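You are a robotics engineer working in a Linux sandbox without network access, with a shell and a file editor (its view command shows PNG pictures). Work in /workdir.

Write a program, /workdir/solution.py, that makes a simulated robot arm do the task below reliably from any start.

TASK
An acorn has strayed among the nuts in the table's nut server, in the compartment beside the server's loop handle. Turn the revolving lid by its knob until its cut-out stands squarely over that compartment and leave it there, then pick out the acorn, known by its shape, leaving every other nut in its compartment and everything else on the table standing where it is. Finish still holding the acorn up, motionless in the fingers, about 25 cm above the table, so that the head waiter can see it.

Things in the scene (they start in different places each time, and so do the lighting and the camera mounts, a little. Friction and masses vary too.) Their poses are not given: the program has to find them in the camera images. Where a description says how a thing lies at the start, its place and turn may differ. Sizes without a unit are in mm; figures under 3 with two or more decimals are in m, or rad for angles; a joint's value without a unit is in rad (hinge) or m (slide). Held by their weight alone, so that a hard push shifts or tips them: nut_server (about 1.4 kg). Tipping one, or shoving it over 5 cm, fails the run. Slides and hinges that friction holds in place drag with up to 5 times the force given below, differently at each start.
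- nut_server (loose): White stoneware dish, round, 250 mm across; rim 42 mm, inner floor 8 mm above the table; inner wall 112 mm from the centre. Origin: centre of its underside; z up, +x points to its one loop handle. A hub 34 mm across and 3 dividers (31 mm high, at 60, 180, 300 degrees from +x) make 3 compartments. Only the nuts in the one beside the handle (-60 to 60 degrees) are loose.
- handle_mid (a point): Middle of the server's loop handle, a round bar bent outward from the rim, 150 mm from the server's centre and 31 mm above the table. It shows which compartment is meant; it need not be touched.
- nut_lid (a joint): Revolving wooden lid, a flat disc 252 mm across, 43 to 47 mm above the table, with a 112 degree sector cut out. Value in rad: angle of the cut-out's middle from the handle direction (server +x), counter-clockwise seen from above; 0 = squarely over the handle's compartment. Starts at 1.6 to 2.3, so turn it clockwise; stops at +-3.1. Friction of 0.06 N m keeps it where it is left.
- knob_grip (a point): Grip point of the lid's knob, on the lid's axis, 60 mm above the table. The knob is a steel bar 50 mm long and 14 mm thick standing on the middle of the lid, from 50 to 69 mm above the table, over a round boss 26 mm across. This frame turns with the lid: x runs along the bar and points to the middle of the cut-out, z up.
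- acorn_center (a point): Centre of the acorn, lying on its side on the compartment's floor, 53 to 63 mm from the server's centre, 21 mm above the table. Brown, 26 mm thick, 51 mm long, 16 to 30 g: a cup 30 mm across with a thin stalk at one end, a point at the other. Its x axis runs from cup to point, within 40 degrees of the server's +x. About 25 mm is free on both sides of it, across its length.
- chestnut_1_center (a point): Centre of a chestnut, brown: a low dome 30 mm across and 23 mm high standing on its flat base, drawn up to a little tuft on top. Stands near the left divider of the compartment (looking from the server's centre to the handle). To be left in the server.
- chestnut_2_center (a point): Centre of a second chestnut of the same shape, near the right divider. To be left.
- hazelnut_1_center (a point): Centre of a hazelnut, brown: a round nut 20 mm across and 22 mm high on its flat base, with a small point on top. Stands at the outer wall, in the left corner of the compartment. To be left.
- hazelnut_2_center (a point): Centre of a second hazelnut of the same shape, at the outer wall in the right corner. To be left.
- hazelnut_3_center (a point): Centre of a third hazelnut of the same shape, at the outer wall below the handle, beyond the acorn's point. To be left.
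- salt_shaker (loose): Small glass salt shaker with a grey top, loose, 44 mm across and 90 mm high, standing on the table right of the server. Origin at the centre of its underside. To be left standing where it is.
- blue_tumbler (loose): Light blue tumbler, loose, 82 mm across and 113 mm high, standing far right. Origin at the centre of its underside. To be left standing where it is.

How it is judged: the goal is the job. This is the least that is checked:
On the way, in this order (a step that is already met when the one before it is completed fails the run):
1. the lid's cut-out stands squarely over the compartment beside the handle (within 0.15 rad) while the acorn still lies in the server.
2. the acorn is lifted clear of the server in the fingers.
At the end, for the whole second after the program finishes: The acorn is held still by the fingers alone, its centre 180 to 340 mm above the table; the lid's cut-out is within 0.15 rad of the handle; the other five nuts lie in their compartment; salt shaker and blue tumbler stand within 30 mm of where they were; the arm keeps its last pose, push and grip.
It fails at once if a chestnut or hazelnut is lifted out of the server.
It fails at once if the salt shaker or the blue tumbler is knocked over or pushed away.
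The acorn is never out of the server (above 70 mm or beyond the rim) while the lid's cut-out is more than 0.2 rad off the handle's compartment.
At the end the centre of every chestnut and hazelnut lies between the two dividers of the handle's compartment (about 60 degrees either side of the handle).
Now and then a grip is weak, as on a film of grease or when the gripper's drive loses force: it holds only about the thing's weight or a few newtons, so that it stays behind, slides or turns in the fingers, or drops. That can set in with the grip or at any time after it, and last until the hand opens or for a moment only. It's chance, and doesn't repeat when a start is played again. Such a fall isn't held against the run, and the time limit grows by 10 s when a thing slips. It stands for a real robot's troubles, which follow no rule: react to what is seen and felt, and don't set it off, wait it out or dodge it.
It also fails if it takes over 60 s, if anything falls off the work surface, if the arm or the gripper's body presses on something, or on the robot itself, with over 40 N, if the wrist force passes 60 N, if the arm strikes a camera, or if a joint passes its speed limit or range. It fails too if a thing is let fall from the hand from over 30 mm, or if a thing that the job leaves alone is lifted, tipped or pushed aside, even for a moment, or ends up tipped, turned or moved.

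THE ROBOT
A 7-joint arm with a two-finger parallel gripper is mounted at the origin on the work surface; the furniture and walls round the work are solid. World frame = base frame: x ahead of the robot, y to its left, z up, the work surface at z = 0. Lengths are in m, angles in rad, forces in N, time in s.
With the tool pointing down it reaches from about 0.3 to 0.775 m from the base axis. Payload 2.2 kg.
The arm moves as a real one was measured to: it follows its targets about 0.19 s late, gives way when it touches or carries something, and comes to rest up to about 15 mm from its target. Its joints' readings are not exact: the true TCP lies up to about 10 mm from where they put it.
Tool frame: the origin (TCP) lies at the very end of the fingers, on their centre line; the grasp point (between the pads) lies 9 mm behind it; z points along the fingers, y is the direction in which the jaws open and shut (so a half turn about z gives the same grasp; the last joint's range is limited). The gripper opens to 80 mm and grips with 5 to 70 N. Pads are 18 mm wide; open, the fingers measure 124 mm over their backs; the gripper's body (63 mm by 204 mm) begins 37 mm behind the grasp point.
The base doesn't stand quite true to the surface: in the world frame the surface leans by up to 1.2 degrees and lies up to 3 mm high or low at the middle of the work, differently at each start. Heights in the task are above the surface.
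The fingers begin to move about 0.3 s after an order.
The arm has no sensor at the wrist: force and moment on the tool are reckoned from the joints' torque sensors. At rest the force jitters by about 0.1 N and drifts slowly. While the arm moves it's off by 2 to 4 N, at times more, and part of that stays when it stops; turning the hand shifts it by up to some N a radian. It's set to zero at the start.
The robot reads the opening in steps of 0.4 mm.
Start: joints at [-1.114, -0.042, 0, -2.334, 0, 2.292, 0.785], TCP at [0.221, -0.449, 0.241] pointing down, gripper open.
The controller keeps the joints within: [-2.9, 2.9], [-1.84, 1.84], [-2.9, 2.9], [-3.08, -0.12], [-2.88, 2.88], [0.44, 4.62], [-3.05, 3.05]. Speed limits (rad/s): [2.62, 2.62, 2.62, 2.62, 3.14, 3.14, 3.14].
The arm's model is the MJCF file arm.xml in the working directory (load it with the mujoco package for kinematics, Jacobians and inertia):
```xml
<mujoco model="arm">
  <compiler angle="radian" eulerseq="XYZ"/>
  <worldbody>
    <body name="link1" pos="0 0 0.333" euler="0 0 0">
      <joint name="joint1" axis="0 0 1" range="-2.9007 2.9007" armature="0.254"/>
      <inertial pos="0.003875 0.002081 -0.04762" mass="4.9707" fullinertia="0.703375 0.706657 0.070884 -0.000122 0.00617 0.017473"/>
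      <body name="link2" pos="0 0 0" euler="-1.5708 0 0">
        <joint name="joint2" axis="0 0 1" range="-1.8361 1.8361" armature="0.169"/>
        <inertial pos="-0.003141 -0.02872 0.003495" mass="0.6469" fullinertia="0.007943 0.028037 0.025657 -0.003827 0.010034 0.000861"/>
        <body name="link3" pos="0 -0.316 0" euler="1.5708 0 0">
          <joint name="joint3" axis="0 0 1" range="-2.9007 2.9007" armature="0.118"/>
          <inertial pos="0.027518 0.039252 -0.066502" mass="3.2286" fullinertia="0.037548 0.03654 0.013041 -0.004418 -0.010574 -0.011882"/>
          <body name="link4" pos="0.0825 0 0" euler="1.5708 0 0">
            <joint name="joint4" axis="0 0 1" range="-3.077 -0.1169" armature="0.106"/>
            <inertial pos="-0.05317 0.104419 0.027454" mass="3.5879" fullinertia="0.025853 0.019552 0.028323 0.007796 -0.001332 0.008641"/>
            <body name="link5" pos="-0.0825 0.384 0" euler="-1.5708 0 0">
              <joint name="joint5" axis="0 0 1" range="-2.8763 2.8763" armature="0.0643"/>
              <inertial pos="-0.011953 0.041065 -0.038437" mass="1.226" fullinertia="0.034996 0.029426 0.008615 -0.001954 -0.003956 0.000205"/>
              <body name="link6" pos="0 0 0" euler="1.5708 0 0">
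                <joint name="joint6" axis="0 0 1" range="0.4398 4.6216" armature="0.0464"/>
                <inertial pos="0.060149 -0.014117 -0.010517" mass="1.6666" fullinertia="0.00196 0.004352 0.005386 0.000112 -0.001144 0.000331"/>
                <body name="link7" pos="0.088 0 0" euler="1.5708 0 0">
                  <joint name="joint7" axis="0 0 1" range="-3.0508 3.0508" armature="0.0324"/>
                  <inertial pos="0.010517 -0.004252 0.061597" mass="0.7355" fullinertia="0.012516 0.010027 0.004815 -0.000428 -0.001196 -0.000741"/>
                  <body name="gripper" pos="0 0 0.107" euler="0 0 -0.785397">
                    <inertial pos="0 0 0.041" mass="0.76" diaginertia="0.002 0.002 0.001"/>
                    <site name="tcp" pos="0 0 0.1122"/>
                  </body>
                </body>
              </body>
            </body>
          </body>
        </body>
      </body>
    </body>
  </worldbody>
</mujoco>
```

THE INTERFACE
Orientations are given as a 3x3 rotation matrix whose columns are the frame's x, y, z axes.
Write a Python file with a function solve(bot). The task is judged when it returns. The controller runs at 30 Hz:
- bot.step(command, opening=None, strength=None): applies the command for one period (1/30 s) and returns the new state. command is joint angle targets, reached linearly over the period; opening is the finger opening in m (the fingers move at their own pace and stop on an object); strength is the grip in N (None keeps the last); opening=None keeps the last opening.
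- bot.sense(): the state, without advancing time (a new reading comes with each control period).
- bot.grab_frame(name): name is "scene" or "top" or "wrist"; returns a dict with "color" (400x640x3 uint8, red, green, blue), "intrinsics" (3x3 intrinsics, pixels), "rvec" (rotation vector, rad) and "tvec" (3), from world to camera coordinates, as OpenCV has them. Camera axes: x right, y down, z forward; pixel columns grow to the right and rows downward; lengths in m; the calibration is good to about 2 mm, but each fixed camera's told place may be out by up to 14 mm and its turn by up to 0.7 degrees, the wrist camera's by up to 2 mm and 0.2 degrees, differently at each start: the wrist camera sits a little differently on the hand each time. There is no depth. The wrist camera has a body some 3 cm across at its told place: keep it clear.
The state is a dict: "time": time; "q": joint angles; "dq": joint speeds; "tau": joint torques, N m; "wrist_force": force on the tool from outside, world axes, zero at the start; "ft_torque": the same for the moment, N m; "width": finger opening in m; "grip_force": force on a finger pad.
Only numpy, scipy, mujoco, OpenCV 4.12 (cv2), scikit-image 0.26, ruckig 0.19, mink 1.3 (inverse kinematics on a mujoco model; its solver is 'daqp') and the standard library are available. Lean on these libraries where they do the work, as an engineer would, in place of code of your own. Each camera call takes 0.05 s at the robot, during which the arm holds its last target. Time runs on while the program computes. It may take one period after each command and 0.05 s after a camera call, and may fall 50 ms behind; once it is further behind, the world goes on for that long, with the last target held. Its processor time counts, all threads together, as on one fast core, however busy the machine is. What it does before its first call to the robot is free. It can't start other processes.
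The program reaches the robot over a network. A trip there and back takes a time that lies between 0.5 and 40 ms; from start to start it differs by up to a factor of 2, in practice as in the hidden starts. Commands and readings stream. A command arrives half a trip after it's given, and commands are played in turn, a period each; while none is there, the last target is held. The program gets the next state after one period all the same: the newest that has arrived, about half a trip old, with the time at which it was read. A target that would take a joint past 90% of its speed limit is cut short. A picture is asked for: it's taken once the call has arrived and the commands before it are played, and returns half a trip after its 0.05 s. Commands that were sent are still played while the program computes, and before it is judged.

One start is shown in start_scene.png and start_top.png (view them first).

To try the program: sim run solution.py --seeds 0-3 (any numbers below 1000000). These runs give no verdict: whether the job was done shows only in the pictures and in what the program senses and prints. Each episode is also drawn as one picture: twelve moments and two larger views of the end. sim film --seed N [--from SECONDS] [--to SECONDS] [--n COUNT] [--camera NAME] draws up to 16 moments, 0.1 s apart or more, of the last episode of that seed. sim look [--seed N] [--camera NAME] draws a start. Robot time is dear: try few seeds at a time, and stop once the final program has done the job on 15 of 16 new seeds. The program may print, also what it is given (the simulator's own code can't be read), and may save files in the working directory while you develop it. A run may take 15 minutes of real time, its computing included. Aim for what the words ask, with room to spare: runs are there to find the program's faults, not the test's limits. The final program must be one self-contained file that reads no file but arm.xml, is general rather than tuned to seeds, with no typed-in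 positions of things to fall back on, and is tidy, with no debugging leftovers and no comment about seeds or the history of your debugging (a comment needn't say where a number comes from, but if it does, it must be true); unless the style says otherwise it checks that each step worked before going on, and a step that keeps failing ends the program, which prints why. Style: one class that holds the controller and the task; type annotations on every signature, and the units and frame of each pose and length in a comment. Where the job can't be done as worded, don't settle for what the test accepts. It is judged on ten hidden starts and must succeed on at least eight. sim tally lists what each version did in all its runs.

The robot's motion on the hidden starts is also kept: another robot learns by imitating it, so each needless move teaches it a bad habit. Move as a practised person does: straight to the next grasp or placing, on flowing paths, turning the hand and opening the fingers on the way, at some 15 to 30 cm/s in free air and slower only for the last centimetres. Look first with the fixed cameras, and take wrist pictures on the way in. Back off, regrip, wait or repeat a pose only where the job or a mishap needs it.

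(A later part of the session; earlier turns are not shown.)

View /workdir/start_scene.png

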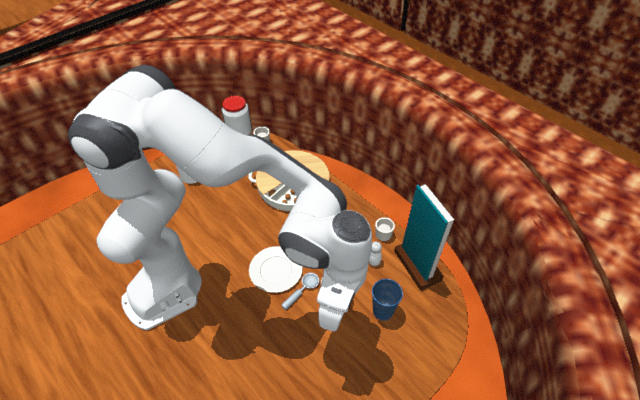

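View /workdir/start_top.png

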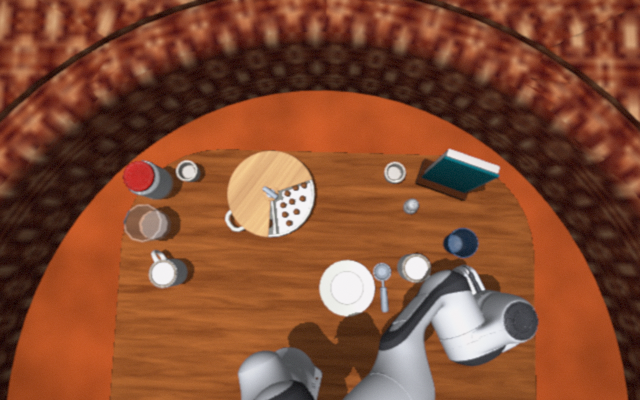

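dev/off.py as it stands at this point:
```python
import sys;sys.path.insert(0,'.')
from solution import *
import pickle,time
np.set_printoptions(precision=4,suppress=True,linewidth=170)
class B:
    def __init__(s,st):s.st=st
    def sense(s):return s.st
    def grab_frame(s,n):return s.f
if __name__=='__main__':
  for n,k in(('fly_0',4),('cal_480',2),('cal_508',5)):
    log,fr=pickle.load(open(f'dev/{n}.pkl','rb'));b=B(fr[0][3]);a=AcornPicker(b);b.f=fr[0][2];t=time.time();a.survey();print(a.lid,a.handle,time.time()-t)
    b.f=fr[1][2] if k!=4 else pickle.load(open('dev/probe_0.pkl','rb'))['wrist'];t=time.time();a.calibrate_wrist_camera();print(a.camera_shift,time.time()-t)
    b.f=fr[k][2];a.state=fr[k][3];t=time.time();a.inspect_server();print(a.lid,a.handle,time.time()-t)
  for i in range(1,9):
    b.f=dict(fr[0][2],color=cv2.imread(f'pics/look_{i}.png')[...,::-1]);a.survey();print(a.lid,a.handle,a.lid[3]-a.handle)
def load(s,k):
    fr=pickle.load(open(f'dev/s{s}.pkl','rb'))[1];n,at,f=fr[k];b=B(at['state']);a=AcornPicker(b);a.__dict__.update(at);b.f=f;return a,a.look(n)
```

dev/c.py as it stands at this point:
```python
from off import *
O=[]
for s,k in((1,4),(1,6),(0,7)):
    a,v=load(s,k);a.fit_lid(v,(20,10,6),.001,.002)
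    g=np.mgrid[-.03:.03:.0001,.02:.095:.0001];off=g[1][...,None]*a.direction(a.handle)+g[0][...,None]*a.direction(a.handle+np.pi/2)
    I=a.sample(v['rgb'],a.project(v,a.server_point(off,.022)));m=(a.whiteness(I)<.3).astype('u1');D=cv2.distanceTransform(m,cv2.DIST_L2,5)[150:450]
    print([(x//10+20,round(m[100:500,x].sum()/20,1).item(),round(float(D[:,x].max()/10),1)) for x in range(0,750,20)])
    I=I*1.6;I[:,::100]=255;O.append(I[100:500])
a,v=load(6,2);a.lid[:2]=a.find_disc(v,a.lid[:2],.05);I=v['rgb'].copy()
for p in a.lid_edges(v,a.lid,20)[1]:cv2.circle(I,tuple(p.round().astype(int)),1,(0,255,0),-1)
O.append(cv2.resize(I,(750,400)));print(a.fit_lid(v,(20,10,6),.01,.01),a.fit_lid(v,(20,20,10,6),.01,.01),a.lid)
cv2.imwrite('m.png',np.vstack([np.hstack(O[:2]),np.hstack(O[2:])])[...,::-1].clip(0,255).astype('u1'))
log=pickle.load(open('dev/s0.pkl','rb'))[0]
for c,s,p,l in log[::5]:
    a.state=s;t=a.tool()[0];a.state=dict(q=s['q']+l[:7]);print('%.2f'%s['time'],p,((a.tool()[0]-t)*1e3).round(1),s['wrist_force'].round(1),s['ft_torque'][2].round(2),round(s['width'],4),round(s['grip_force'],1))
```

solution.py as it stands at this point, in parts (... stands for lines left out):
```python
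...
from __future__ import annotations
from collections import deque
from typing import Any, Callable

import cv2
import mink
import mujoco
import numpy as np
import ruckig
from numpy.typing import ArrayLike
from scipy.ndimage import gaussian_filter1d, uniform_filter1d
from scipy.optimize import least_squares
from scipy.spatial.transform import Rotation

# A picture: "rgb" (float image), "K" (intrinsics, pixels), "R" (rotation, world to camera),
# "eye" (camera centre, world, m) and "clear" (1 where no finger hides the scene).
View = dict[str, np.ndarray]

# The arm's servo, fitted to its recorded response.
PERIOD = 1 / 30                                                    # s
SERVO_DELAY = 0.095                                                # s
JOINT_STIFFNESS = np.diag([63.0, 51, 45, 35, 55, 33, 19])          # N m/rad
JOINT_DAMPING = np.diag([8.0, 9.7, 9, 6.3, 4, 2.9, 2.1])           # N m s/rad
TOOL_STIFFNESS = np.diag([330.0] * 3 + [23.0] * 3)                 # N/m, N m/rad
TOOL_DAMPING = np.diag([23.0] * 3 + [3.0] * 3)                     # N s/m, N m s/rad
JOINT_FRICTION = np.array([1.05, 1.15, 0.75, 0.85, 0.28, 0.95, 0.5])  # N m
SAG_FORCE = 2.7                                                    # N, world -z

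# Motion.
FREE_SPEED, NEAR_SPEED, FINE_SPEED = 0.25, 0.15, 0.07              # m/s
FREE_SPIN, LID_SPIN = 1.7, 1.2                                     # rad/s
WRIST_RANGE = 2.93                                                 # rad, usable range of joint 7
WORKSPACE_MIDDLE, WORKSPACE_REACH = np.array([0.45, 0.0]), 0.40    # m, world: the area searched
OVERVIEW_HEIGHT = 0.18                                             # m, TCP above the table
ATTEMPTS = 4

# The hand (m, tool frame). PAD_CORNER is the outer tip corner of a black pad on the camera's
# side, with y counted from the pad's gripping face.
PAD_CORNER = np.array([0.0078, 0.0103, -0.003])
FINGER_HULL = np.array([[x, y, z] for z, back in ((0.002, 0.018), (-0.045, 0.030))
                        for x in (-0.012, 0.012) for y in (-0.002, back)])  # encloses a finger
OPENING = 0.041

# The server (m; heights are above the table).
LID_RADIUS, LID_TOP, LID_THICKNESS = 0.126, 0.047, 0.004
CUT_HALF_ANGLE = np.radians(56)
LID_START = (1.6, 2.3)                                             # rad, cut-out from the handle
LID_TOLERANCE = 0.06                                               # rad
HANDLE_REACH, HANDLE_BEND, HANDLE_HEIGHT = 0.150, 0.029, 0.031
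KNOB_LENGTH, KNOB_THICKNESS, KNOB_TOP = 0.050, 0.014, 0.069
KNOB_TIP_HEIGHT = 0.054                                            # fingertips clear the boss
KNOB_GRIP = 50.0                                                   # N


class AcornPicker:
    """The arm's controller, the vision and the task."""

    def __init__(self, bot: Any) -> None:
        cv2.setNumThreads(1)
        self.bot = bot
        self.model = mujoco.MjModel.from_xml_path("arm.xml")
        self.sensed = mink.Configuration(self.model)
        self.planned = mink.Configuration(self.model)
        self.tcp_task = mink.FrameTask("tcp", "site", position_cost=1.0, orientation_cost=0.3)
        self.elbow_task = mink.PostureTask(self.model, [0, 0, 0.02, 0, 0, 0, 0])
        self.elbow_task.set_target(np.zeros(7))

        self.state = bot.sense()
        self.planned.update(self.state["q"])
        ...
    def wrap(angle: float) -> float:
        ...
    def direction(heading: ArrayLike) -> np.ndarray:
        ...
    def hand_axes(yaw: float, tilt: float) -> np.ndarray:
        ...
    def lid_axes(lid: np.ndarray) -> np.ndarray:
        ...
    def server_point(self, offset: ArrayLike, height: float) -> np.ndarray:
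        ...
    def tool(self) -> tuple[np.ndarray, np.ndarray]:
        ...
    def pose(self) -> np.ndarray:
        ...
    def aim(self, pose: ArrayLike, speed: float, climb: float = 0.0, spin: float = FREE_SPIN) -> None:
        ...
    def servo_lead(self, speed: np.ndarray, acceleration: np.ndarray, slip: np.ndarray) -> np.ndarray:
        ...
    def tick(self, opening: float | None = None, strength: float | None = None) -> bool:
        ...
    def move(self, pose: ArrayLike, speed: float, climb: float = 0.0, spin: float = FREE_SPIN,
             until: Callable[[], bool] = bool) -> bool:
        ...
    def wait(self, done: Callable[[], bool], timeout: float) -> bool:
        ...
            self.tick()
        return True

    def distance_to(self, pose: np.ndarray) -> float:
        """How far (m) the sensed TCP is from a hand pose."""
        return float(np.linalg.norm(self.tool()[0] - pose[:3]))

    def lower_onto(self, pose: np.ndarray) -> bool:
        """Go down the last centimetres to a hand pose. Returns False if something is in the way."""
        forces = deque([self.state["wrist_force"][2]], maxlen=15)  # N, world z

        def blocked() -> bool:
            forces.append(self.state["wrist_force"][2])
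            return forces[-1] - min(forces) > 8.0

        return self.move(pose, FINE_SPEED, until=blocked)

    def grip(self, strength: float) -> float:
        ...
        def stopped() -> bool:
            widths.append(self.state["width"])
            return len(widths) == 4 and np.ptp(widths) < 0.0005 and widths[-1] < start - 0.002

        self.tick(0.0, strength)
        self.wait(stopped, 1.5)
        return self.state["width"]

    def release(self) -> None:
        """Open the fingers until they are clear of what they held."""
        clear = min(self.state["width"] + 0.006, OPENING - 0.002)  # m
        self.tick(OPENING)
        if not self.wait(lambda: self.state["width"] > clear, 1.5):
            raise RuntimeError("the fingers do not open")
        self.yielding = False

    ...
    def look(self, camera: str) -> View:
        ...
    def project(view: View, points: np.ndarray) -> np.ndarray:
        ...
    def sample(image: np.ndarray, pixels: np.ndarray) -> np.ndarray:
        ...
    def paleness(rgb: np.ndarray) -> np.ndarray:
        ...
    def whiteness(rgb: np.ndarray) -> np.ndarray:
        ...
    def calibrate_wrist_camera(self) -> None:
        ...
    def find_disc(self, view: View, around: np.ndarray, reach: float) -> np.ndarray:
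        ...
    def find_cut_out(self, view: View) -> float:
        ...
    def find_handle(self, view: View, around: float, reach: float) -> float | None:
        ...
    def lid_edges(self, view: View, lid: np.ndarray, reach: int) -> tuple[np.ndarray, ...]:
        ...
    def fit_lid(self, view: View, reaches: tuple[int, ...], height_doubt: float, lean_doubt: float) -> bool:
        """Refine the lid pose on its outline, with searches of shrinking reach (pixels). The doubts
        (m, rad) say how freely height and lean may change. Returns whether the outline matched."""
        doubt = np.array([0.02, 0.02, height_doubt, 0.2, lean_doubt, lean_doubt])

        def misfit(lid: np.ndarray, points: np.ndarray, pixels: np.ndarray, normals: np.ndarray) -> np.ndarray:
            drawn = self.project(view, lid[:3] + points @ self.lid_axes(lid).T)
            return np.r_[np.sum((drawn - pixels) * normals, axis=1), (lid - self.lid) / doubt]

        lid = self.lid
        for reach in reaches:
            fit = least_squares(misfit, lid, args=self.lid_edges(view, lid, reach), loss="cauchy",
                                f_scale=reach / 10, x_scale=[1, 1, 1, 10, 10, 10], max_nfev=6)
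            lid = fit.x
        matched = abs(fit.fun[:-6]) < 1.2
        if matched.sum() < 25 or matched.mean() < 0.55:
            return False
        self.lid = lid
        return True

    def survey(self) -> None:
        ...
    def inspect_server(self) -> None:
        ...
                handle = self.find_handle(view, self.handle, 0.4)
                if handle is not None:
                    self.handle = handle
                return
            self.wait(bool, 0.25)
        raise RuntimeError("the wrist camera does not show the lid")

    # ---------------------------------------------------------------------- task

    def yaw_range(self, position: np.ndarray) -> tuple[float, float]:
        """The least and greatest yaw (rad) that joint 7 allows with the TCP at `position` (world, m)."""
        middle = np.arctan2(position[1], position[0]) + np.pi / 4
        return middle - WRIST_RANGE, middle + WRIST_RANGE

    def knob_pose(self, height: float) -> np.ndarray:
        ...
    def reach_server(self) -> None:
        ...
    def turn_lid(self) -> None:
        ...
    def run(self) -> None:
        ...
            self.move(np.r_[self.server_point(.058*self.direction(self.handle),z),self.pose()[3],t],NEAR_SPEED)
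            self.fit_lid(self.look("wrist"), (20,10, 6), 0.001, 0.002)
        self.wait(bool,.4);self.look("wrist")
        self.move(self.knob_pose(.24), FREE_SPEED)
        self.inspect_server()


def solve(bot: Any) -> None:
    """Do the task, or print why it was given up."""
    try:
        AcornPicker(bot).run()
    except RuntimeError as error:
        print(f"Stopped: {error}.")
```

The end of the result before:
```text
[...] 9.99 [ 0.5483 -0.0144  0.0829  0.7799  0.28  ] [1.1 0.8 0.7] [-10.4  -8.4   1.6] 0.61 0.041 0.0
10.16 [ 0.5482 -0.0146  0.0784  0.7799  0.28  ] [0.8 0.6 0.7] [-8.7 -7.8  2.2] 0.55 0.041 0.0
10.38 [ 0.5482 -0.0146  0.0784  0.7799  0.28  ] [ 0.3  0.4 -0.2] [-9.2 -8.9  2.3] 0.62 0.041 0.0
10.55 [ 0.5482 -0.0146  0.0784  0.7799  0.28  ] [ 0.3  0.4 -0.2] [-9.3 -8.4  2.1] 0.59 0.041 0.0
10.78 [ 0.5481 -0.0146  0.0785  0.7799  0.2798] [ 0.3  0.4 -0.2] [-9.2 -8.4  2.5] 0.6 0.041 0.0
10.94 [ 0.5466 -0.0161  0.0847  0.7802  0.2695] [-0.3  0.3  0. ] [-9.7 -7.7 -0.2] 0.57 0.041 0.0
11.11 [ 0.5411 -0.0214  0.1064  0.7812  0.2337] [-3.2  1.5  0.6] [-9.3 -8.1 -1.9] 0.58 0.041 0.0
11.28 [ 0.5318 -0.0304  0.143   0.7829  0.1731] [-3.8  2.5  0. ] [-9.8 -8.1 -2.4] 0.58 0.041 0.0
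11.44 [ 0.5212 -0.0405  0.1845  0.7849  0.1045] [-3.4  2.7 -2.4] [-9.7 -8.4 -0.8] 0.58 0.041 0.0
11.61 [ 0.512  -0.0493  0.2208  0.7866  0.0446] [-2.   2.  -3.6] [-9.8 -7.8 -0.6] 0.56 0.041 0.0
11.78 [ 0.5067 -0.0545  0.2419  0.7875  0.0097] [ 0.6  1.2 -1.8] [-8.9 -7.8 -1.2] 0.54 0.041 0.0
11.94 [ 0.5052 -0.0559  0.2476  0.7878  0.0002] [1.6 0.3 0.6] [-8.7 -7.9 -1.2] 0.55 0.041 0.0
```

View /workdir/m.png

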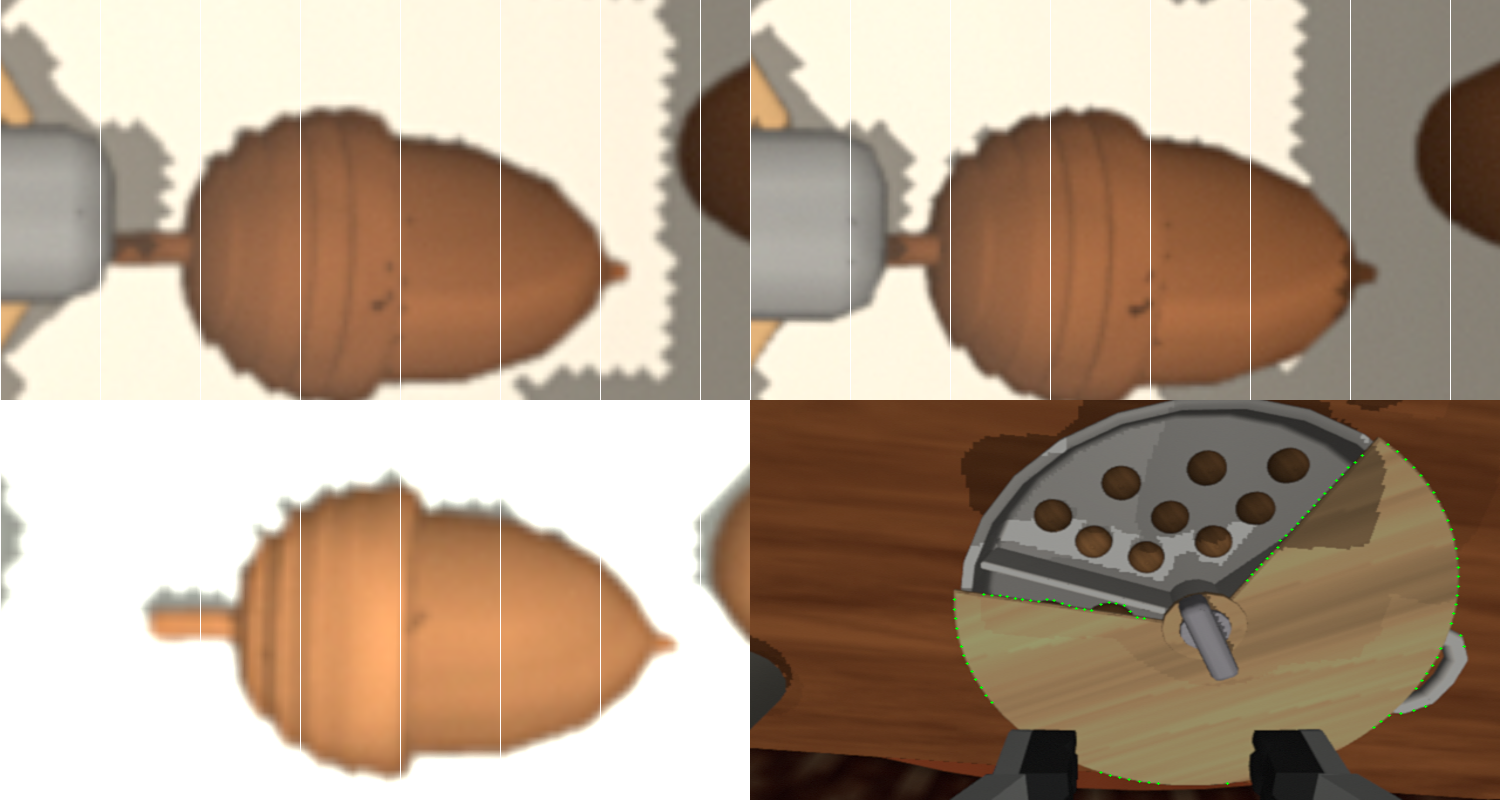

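```bash
cd /workdir; python - <<'E'
s=open('solution.py').read()
def rep(a,b):
    global s
    assert s.count(a)==1,a
    s=s.replace(a,b)
rep('''(m, rad).
"""''','''(m, rad).
An acorn pose is [x, y, z, heading]: the middle of the cup's rim in the world (m) and the
direction from cup to point (rad).
"""''')
rep("from scipy.spatial.transform import Rotation\n","from scipy.spatial.transform import Rotation\nfrom skimage.feature import peak_local_max\n")
rep("gaussian_filter1d, uniform_filter1d","gaussian_filter1d, map_coordinates, uniform_filter1d")
rep("OVERVIEW_HEIGHT = 0.18                                             # m, TCP above the table\n",
"OVERVIEW_HEIGHT, LOOKOUT_HEIGHT = 0.18, 0.10                       # m, TCP above the table\n")
rep("OPENING = 0.041\n","""FINGER_HALF_WIDTH, FINGER_TIP_THICKNESS, FINGER_THICKNESS = 0.010, 0.016, 0.022
BODY_START, BODY_HALF_WIDTH = 0.046, 0.0315
OPENING = 0.041
FINGER_LEAD = 0.12                                                 # s, orders precede a path's end
""")
rep("KNOB_GRIP = 50.0                                                   # N\n","""KNOB_GRIP = 50.0                                                   # N
HUB_RADIUS, WALL_RADIUS = 0.025, 0.112                             # the lid's hub, the dish's wall

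# The nuts (m; heights are above the table). The acorn's profile, without stalk and spike, is
# its radius along its axis, counted from the cup's rim towards the point.
ACORN_STATIONS = np.array([-17, -15, -11, -7, -1, 1.5, 8, 13, 17, 21, 24]) / 1000
ACORN_RADII = np.array([5, 8.4, 11.7, 13.5, 14.4, 12.1, 11.8, 10.3, 8.6, 5.4, 1.5]) / 1000
ACORN_HEIGHT, NUT_HEIGHT = 0.0215, 0.017
COMPARTMENT_MIDDLE = 0.062                                         # from the server's axis
SHOW_HEIGHT = 0.25
ACORN_GRIP = 25.0                                                  # N
""")
a=s.index("    def lower_onto");b=s.index("    def release")
s=s[:a]+'''    def arriving(self) -> bool:
        """Whether the path ends so soon that the slow fingers may be given their order."""
        return self.path_step.trajectory.duration - self.path_step.time < FINGER_LEAD

    def halt(self) -> None:
        """Bring the hand smoothly to rest."""
        self.path.control_interface = ruckig.ControlInterface.Velocity
        self.move(self.pose(), FREE_SPEED)
        self.path.control_interface = ruckig.ControlInterface.Position
        self.aim(self.pose(), FREE_SPEED)

    def rise(self) -> None:
        """Take the hand straight up until its fingers are above the knob."""
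        pose = self.pose()
        clear = self.server_point(0.0, KNOB_TOP + 0.01)[2]         # m, world z
        if pose[2] < clear - 0.01:
            self.move(np.r_[pose[:2], clear, pose[3:]], NEAR_SPEED, FINE_SPEED)

    def lower_onto(self, pose: np.ndarray) -> bool:
        """Go down the last centimetres to a hand pose. Returns False if something is in the way."""
        forces = deque([self.state["wrist_force"][2]], maxlen=15)  # N, world z
        self.aim(pose, FINE_SPEED)
        while self.tick() and not self.arriving():
            forces.append(self.state["wrist_force"][2])
            if forces[-1] - np.median(forces) > 8.0:
                return False
        return self.wait(lambda: self.distance_to(pose) < 0.0035, 1.0)

    def grip(self, strength: float) -> None:
        """Shut the fingers with `strength` (N) and wait until they stop."""
        widths: deque[float] = deque(maxlen=4)                     # m
        start = self.state["width"]

        def stopped() -> bool:
            widths.append(self.state["width"])
            return len(widths) == 4 and np.ptp(widths) < 0.0005 and widths[-1] < start - 0.002

        self.tick(0.0, strength)
        self.wait(stopped, 1.5)

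    def pressing(self, strength: float) -> bool:
        """Whether the pads press with a fair share of the `strength` (N) that was ordered."""
        return self.state["grip_force"] > 0.4 * strength

'''+s[b:]
rep("max_nfev=6)","max_nfev=12)")
rep('''            fit = least_squares(misfit, lid, args=self.lid_edges(view, lid, reach), loss="cauchy",
                                f_scale=reach / 10, x_scale''','''            edges = self.lid_edges(view, lid, reach)
            fit = least_squares(misfit, lid, args=edges, loss="soft_l1", f_scale=reach ** 2 / 120,
                                ftol=1e-3, x_scale''')
rep('''        if matched.sum() < 25 or matched.mean() < 0.55:''','''        on_cut = np.linalg.norm(edges[0], axis=1) < LID_RADIUS - 0.001
        if matched.sum() < 25 or matched.mean() < 0.55 or matched[on_cut].sum() < 10:''')
a=s.index("    # ---------------------------------------------------------------------- task");b=s.index("def solve(")
s=s[:a]+'''    def find_nuts(self, view: View) -> tuple[np.ndarray, np.ndarray]:
        """The brown things in the cut-out. Returns each pixel's depth inside a brown outline
        (pixels, negative outside) and rows of [x, y, z, radius] (world, m)."""
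        brown = (self.whiteness(cv2.blur(view["rgb"], (3, 3))) < 0.3).astype(np.uint8)
        depth = (cv2.distanceTransform(brown, cv2.DIST_L2, 5)
                 - cv2.distanceTransform(1 - brown, cv2.DIST_L2, 5) - (brown - np.float32(0.5)))
        nuts = []
        for row, column in 2 * peak_local_max(depth[::2, ::2], 8, threshold_abs=6, exclude_border=2):
            ray = np.linalg.solve(view["K"] @ view["R"], [column, row, 1])
            distance = (self.server_point(0.0, NUT_HEIGHT)[2] - view["eye"][2]) / ray[2]
            centre = view["eye"] + distance * ray
            radius = depth[row, column] * distance / view["K"][0, 0]
            if 0.006 < radius < 0.019 and self.room_in_cut_out(centre) > 0:
                nuts.append([*centre, radius])
        return depth, np.reshape(nuts, (-1, 4))

    def find_acorn(self, view: View) -> tuple[np.ndarray, np.ndarray] | None:
        """Fit the acorn's shape to the nuts' outlines. Returns the acorn pose and the other nuts
        (see find_nuts), or None if no nut has that shape."""
        depth, nuts = self.find_nuts(view)
        stations = np.linspace(ACORN_STATIONS[0], ACORN_STATIONS[-1], 19)
        ring = self.direction(np.linspace(0, 2 * np.pi, 32, endpoint=False))
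        surface = (np.interp(stations, ACORN_STATIONS, ACORN_RADII)[:, None, None] * ring[:, ::-1]
                   + stations[:, None, None] * [1, 0, 0]).reshape(-1, 3)  # m, x along the acorn

        def misfit(guess: np.ndarray, z: float) -> np.ndarray:
            """Pixels between drawn and seen outline, for world [x, y, heading] and z (m, rad)."""
            turn = cv2.Rodrigues(np.array([0, 0, guess[2]]))[0]
            pixels = self.project(view, surface @ turn.T + [*guess[:2], z])
            outline = pixels[np.argmax(ring[:, :2] @ pixels.T, axis=1)]
            return map_coordinates(depth, outline.T[::-1], output=float, order=1, mode="nearest")

        guesses = [(np.array([*nut[:2], heading]),
                    self.server_point((nut[:3] - self.lid[:3]) * [1, 1, 0], ACORN_HEIGHT)[2])
                   for nut in nuts for heading in self.handle + np.radians(np.arange(-180, 180, 45))]
        guesses.sort(key=lambda guess: abs(misfit(*guess)).clip(0, 20).mean())
        for guess, z in guesses[:12]:
            fit = least_squares(misfit, guess, args=(z,), loss="soft_l1", x_scale=[1, 1, 50],
                                ftol=1e-3, max_nfev=20)
            acorn = np.r_[fit.x[:2], z, fit.x[2]]
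            pixel_size = np.linalg.norm(acorn[:3] - view["eye"]) / view["K"][0, 0]  # m
            if np.mean(abs(fit.fun) * pixel_size < 0.0008) > 0.8:
                return acorn, nuts[np.linalg.norm(nuts[:, :2] - acorn[:2], axis=1) > 0.017]
        return None

    # ------------------------------------------------------------------ planning

    def wrist_room(self, position: np.ndarray, yaw: float) -> float:
        """How far (rad) joint 7 is from its limit with the TCP at `position` (world, m) and `yaw`."""
        return WRIST_RANGE - abs(np.arctan2(position[1], position[0]) + np.pi / 4 - yaw)

    def room_in_cut_out(self, points: np.ndarray) -> np.ndarray:
        """How far (m) world points (m) lie inside the open sector, seen from above."""
        local = (points - self.lid[:3]) @ self.lid_axes(self.lid)
        radius = np.hypot(local[..., 0], local[..., 1])
        to_edge = local[..., 0] * np.sin(CUT_HALF_ANGLE) - abs(local[..., 1]) * np.cos(CUT_HALF_ANGLE)
        return np.min([to_edge, radius - HUB_RADIUS, WALL_RADIUS - radius], axis=0)

    def knob_pose(self, height: float) -> np.ndarray:
        """The hand pose with the jaws across the knob and the TCP `height` (m) above the table."""
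        return np.r_[self.server_point(0.0, height), self.lid[3] + self.half_turns * np.pi, 0.0]

    def lookout_pose(self, height: float, lean: float) -> np.ndarray:
        """The hand pose `height` (m) above the table over the handle's compartment, with the wrist
        leaning by `lean` (rad) away from the knob."""
        position = self.server_point(COMPARTMENT_MIDDLE * self.direction(self.handle), height)
        return np.r_[position, self.handle + self.half_turns * np.pi, lean * (-1) ** self.half_turns]

    def plan_grasp(self, acorn: np.ndarray, nuts: np.ndarray) -> np.ndarray:
        """The hand pose across an acorn pose that best keeps the fingers off the other nuts and
        the server. The hand must lean, since upright its body would come down on the knob."""
        half_turns, skew, tilt, sink = (grid.ravel() for grid in np.meshgrid(
            round((self.pose()[3] - acorn[3]) / np.pi) + np.array([-1, 0, 1]),
            np.linspace(-0.6, 0.6, 13), np.linspace(-0.32, 0.32, 9), [0.006, 0.004]))
        yaw = acorn[3] + half_turns * np.pi + skew
        axes = Rotation.from_euler("ZYX", np.c_[yaw, tilt, np.full(len(yaw), np.pi)]).as_matrix()
        tcp = acorn[:3] + sink[:, None] * axes[:, :, 2]            # m, world

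        def in_tool(points: np.ndarray) -> np.ndarray:
            """World points (m) in each candidate's tool frame, as x, y, z."""
            return np.moveaxis((points - tcp[:, None]) @ axes, -1, 0)

        x, y, _ = in_tool(nuts[:, :3])
        off_finger = np.hypot((abs(x) - FINGER_HALF_WIDTH).clip(0),
                              (abs(y) - OPENING / 2 - FINGER_TIP_THICKNESS).clip(0))
        nut_gap = np.min(off_finger - nuts[:, 3], axis=1, initial=1.0)

        backs = np.array([[edge * FINGER_HALF_WIDTH, side * (OPENING / 2 + thickness), z]
                          for thickness, z in ((FINGER_TIP_THICKNESS, 0.0), (FINGER_THICKNESS, -0.03))
                          for edge in (-1, 1) for side in (-1, 1)])  # m, tool
        side_gap = self.room_in_cut_out(tcp[:, None] + backs @ axes.transpose(0, 2, 1)).min(axis=1)

        knob = np.array([[end * KNOB_LENGTH / 2, side * KNOB_THICKNESS / 2, KNOB_TOP - LID_TOP]
                         for end in (-1, 0, 1) for side in (-1, 1)])  # m, lid frame
        x, _, z = in_tool(self.lid[:3] + knob @ self.lid_axes(self.lid).T)
        knob_gap = np.maximum(abs(x) - BODY_HALF_WIDTH, z + BODY_START).min(axis=1)
        lid_gap = (ACORN_HEIGHT + (BODY_START - sink) * np.cos(tilt)
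                   - BODY_HALF_WIDTH * abs(np.sin(tilt)) - LID_TOP)

        gaps = np.array([nut_gap, side_gap, knob_gap, lid_gap])    # m
        cost = (np.sum((1 - gaps / 0.006).clip(0) ** 2, axis=0) + (skew / 0.5) ** 2 - 50 * sink
                + 0.1 * abs(yaw - self.pose()[3]) + 0.1 * abs(tilt - self.pose()[4]))
        best = np.argmin(np.where(self.wrist_room(acorn, yaw) > 0, cost, np.inf))
        if gaps[:, best].min() < -0.004:
            raise RuntimeError("there is no room for the hand round the acorn")
        return np.r_[tcp[best], yaw[best], tilt[best]]

    # ---------------------------------------------------------------------- task

    def reach_server(self) -> None:
        """Fly over the knob, with the hand the way round that leaves the wrist most room."""
        headings = np.array([self.lid[3], self.handle - 0.2])      # rad, world: first and last
        self.half_turns = max(range(-4, 4), key=lambda n: self.wrist_room(self.lid, headings + n * np.pi).min())
        above = self.knob_pose(OVERVIEW_HEIGHT)
        self.aim(above, FREE_SPEED)
        self.tick(OPENING)
        self.move(above, FREE_SPEED, until=lambda: self.distance_to(above) < 0.05)
        self.inspect_server()

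    def review_server(self) -> None:
        """After a mishap, find lid and handle again from above."""
        self.rise()
        above = self.lookout_pose(OVERVIEW_HEIGHT + 0.04, 0.0)
        above[:3] += 0.035 * self.direction(above[3])              # the camera looks backwards
        self.move(above, FREE_SPEED)
        self.inspect_server()

    def knob_seated(self) -> bool:
        """Whether the pads lie flat on the knob, so that the lid's heading follows the hand's."""
        return abs(self.state["width"] - KNOB_THICKNESS) < 0.002

    def twist_knob(self) -> bool:
        """Grip the knob, turn the cut-out to the handle and let go. Returns whether that worked."""
        self.grip(KNOB_GRIP)
        for _ in range(ATTEMPTS):
            if self.knob_seated():
                self.yielding = True
                goal = np.r_[self.path.target_position[:3], self.handle + self.half_turns * np.pi, 0.0]
                self.move(goal, FINE_SPEED, spin=LID_SPIN, until=lambda: self.arriving() or not self.knob_seated())
                if self.knob_seated():
                    self.lid[3] = self.handle
                    self.release()
                    return True
                self.halt()
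            if not self.knob_seated():
                print("The knob is not square in the fingers: gripping it again.")
                # A bar left behind by an angle wedges the pads apart by a known amount.
                angles = np.linspace(0, 1, 21)
                widths = KNOB_THICKNESS / np.cos(angles) + 2 * FINGER_HALF_WIDTH * np.tan(angles)
                behind = np.interp(self.state["width"], widths, angles) if self.yielding else 0.0
                self.release()
                self.move(self.pose() + [0, 0, 0, behind, 0], FINE_SPEED)
                self.grip(KNOB_GRIP)
        self.release()
        return False

    def look_into_compartment(self, height: float) -> View | None:
        """Move to `height` (m) above the table over the compartment and take a picture. Returns it
        if it shows the server unmoved and the cut-out square over the compartment."""
        lookout, centre = self.lookout_pose(height, 0.2), self.lid[:2].copy()
        self.move(lookout, NEAR_SPEED, until=lambda: self.distance_to(lookout) < 0.012)
        view = self.look("wrist")
        if (self.fit_lid(view, (20, 8), 0.0005, 0.002) and np.linalg.norm(self.lid[:2] - centre) < 0.006
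                and abs(self.lid[3] - self.handle) < LID_TOLERANCE):
            return view
        return None

    def open_compartment(self) -> View:
        """Turn the lid unless it is square already. Returns the picture that shows it so."""
        for _ in range(ATTEMPTS):
            if abs(self.lid[3] - self.handle) > LID_TOLERANCE:
                self.move(self.knob_pose(LOOKOUT_HEIGHT), NEAR_SPEED, -FINE_SPEED)
                self.fit_lid(self.look("wrist"), (12, 6), 0.001, 0.002)
                if not (self.lower_onto(self.knob_pose(KNOB_TIP_HEIGHT)) and self.twist_knob()):
                    print("The knob was not turned: looking again.")
                    self.review_server()
                    continue
            view = self.look_into_compartment(LOOKOUT_HEIGHT)
            if view is not None:
                return view
            print("The lid is not where it should be: looking again.")
            self.review_server()
        raise RuntimeError("the cut-out could not be set over the handle's compartment")

    def acorn_held(self) -> bool:
        """Whether the fingers press firmly on something as thick as the acorn."""
        return 0.021 < self.state["width"] < 0.038 and self.pressing(ACORN_GRIP)

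    def lift_acorn(self, grasp: np.ndarray) -> bool:
        """Raise the acorn from the hand pose `grasp`. Returns whether it sits still in the fingers
        at the top; if the grip weakens first, the acorn is taken back down."""
        offset = (grasp[:3] - self.lid[:3]) * [1, 1, 0]            # m, world axes
        # Drawing it away from the hub keeps its stalk clear of the lid and the knob.
        offset *= max(1.0, COMPARTMENT_MIDDLE / np.linalg.norm(offset))
        clear = np.r_[self.server_point(offset, LID_TOP), grasp[3:]]
        top = np.r_[self.server_point(offset, SHOW_HEIGHT - 0.005), grasp[3:]]
        widths: deque[float] = deque(maxlen=10)                    # m

        def slipping() -> bool:
            widths.append(self.state["width"])
            return not self.acorn_held()

        def settled() -> bool:
            return slipping() or (np.ptp(widths) < 0.0005 and abs(self.state["dq"]).max() < 0.01)

        if self.move(clear, NEAR_SPEED, 0.12, until=slipping) and self.move(top, FREE_SPEED, until=slipping):
            self.wait(settled, 1.0)
            if self.acorn_held():
                return True
        self.halt()
        if self.state["width"] > 0.015:
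            if self.pose()[2] > clear[2] + 0.01:
                self.move(clear, FREE_SPEED, -FINE_SPEED, until=lambda: self.state["width"] < 0.015)
            if self.state["width"] > 0.015:
                self.lower_onto(grasp + [0, 0, 0.001, 0, 0])
            self.halt()
        return False

    def pick_acorn(self, view: View) -> bool:
        """Pick out the acorn seen in `view` and hold it up. Returns whether that worked."""
        found = self.find_acorn(view)
        if found is None:
            self.move(self.lookout_pose(OVERVIEW_HEIGHT - 0.04, 0.0), NEAR_SPEED)
            found = self.find_acorn(self.look("wrist"))
        if found is None:
            print("No nut in the compartment has the acorn's shape.")
            return False
        grasp = self.plan_grasp(*found)
        self.move(grasp + [0, 0, 0.04, 0, 0], NEAR_SPEED, -FINE_SPEED)
        if self.lower_onto(grasp):
            self.grip(ACORN_GRIP)
            if self.acorn_held() and self.lift_acorn(grasp):
                return True
            print("The grip on the acorn did not hold.")
            self.release()
        else:
            print("Something stopped the hand above the acorn.")
        self.rise()
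        return False

    def run(self) -> None:
        """Do the whole job; raises RuntimeError if a step keeps failing."""
        self.survey()
        self.calibrate_wrist_camera()
        self.reach_server()
        for _ in range(ATTEMPTS):
            if self.pick_acorn(self.open_compartment()):
                print("The lid is square over the compartment and the acorn is held up.")
                return
        raise RuntimeError("the acorn could not be picked out")


'''+s[b:]
open('solution.py','w').write(s)
E
cat > dev/c.py <<'E'
from off import *
import solution
ls=solution.least_squares
def spy(*a,**k):
    r=ls(*a,**k)
    if len(r.x)==3:print('     ',r.x,r.nfev,np.percentile(abs(r.fun),[50,80,100]))
    return r
solution.least_squares=spy
for s,k in((1,4),(1,5),(1,7),(0,4),(0,5),(0,7),(6,5),(6,6),(6,8)):
    a,v=load(s,k);ok=a.fit_lid(v,(20,8),.0005,.002);t=time.time();r=a.find_acorn(v);t=time.time()-t
    print(s,k,ok,t)
    if r:
        a.path.current_position=list(a.lookout_pose(.1,.2));t=time.time();g=a.plan_grasp(*r)
        print((r[0][:3]-a.lid[:3])@a.lid_axes(a.lid),r[0][3]-a.lid[3],r[1][:,3],g,time.time()-t)
a,v=load(6,2);a.inspect_server();print(a.lid)
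E
python dev/c.py; python dev/off.py
```

```text
      [0.4625 0.1226 2.3588] 7 [0.3575 0.8065 1.3762]
1 4 True 0.013041019439697266
[ 0.0566  0.0055 -0.0255] 0.029983421572851388 [0.0139 0.0138 0.0091 0.0079 0.0076] [ 0.4632  0.1219  0.019  -0.7828 -0.16  ] 0.0020055770874023438
      [0.4622 0.1228 2.3092] 7 [0.5471 1.8962 2.9788]
1 5 True 0.01085352897644043
[ 0.0562  0.0054 -0.0255] -0.019858793413084275 [0.014  0.014  0.0094] [ 0.4629  0.1221  0.0189 -0.8324 -0.16  ] 0.0016522407531738281
      [0.4628 0.1193 2.3625] 8 [0.7722 1.0466 5.5823]
      [ 0.4592  0.1224 -1.0876] 13 [1.4979 3.3698 4.228 ]
      [ 0.4586  0.1232 -0.3301] 12 [1.4621 4.6135 6.2065]
      [0.4628 0.1193 2.3596] 8 [0.728  0.9984 5.6377]
      [0.4589 0.1224 5.2169] 17 [1.2386 3.3826 4.0064]
      [0.4633 0.1187 2.2949] 13 [0.5966 1.028  6.5146]
      [0.4615 0.116  0.9503] 9 [5.35   8.7796 8.9926]
      [0.463  0.1191 2.3739] 16 [0.6468 1.0124 5.8572]
      [0.4893 0.1775 0.0416] 14 [ 2.854   6.7342 13.1796]
      [0.4127 0.1052 4.5457] 11 [ 2.4205  7.2376 12.129 ]
      [0.4785 0.1062 1.8729] 14 [ 2.6101  5.8908 11.7757]
      [ 0.4602  0.096  -2.2071] 13 [3.0657 7.4437 9.9982]
1 7 True 0.05626273155212402
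      [ 0.5151  0.0336 -0.0735] 14 [ 2.2593  5.8485 15.9184]
      [ 0.5491 -0.0095  0.7675] 11 [0.8196 1.59   2.6036]
0 4 True 0.019947528839111328
[ 0.0615  0.0031 -0.0256] -0.01685227186881555 [0.013  0.013  0.0097 0.0092 0.0094] [ 0.5484 -0.0101  0.0239  0.7675  0.16  ] 0.0019690990447998047
      [0.5159 0.0353 3.4442] 12 [ 7.0179  9.1014 18.9238]
      [ 0.5935 -0.0499 -1.9659] 7 [ 5.8571 10.9309 13.4899]
      [0.5183 0.0363 0.3224] 10 [ 1.788  13.1059 26.8253]
      [ 0.5494 -0.0086  0.8868] 16 [1.2522 2.1197 2.9403]
0 5 True 0.02357029914855957
[ 0.0616  0.0033 -0.0256] 0.09915178017902859 [0.0128 0.013  0.01   0.0098 0.0089] [ 0.5488 -0.0093  0.0241  0.8868  0.16  ] 0.0017542839050292969
      [0.5041 0.0323 2.6572] 9 [ 0.6557  1.1945 11.5179]
      [ 0.5048  0.0282 -2.3054] 11 [ 0.6208  1.5311 11.7185]
      [ 0.5106  0.031  -0.0589] 9 [ 0.8633  2.5711 11.6303]
      [ 0.587  -0.0594 -2.5065] 14 [ 0.7958  1.374  12.1541]
      [ 0.5901 -0.0601 -1.5505] 12 [1.3678 4.1821 8.3809]
      [ 0.5477 -0.0103  0.8223] 9 [0.2185 0.4534 0.635 ]
0 7 True 0.028461456298828125
[ 0.0611  0.0031 -0.0256] 0.04122076376859096 [0.0136 0.0131 0.0086 0.0084] [ 0.547  -0.011   0.0229  0.8223  0.16  ] 0.001730203628540039
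      [0.4933 0.0299 1.5367] 14 [0.6609 1.2683 2.7059]
6 5 True 0.014401435852050781
[ 0.0588  0.0037 -0.0255] 0.16038110320509835 [0.0127 0.0129 0.0096 0.0094 0.009 ] [0.4932 0.0289 0.0227 1.5367 0.16  ] 0.001718759536743164
      [0.443  0.0478 3.9911] 16 [ 7.5291  9.7391 12.3696]
      [ 0.5531  0.0278 -1.1943] 15 [ 6.7137  9.681  19.6855]
      [0.4933 0.0307 1.5524] 11 [1.2746 2.1166 3.0214]
6 6 True 0.02150130271911621
[ 0.0589  0.004  -0.0255] 0.17336779982749695 [0.013  0.0129 0.0099 0.0096 0.0087] [0.4933 0.0298 0.0228 1.5524 0.16  ] 0.0017323493957519531
      [0.4922 0.0272 1.5773] 17 [0.1629 0.3435 1.8004]
6 8 True 0.013550043106079102
[ 0.0582  0.0038 -0.0255] 0.20458943240106597 [0.0132 0.0133 0.0086 0.0082] [0.4922 0.0258 0.0217 1.5773 0.24  ] 0.0016739368438720703
[ 0.4847 -0.0282  0.0528  3.6625 -0.0135  0.0125]
[ 0.4907  0.1063  0.047   4.1216 -0.      0.    ] 2.308789837161933 0.02710127830505371
[-0.     -0.0015 -0.0002] 0.006462574005126953
[ 0.5049  0.084   0.0494  4.1474 -0.017   0.0008] 2.308789837161933 0.01585841178894043
[ 0.4811  0.0201  0.047   3.3907  0.     -0.    ] 1.7126361665493575 0.02022576332092285
[-0.0016 -0.0007  0.0006] 0.005818367004394531
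[ 0.4842  0.0239  0.0478  3.3759 -0.0021 -0.0227] 1.7122466135095527 0.014938592910766602
[ 0.5075  0.0065  0.047   2.9029 -0.      0.    ] 0.8667375152894801 0.019394636154174805
[-0.0015  0.0002 -0.0017] 0.005797147750854492
[ 0.5215 -0.0065  0.0525  2.9127 -0.0072  0.0071] 0.8667375152894801 0.013742923736572266
[ 0.5083 -0.0644  0.047   2.9337 -0.     -0.    ] 0.7186512652369217 2.215081286939442
[ 0.5325  0.0937  0.047   4.108  -0.      0.    ] 2.295279753866147 1.812757391604987
[ 0.5097 -0.0451  0.047   2.9281 -0.      0.0001] 0.8786219799417821 2.049524883624104
[ 0.501   0.0176  0.047   3.3736 -0.      0.    ] 1.6636041985568575 1.7100313937239386
[ 0.5075  0.0065  0.047   2.9029 -0.      0.    ] 0.8667375152894801 2.0361972781799382
[ 0.5212  0.056   0.047   2.8424 -0.      0.0001] 1.1765369577208067 1.6658472797312198
[ 0.5064 -0.0214  0.047   3.6205 -0.      0.0001] 1.287921192261926 2.332598251647913
[ 0.5333  0.0967  0.047   2.9161 -0.     -0.0001] 1.0955523686005781 1.8205032868191795
```

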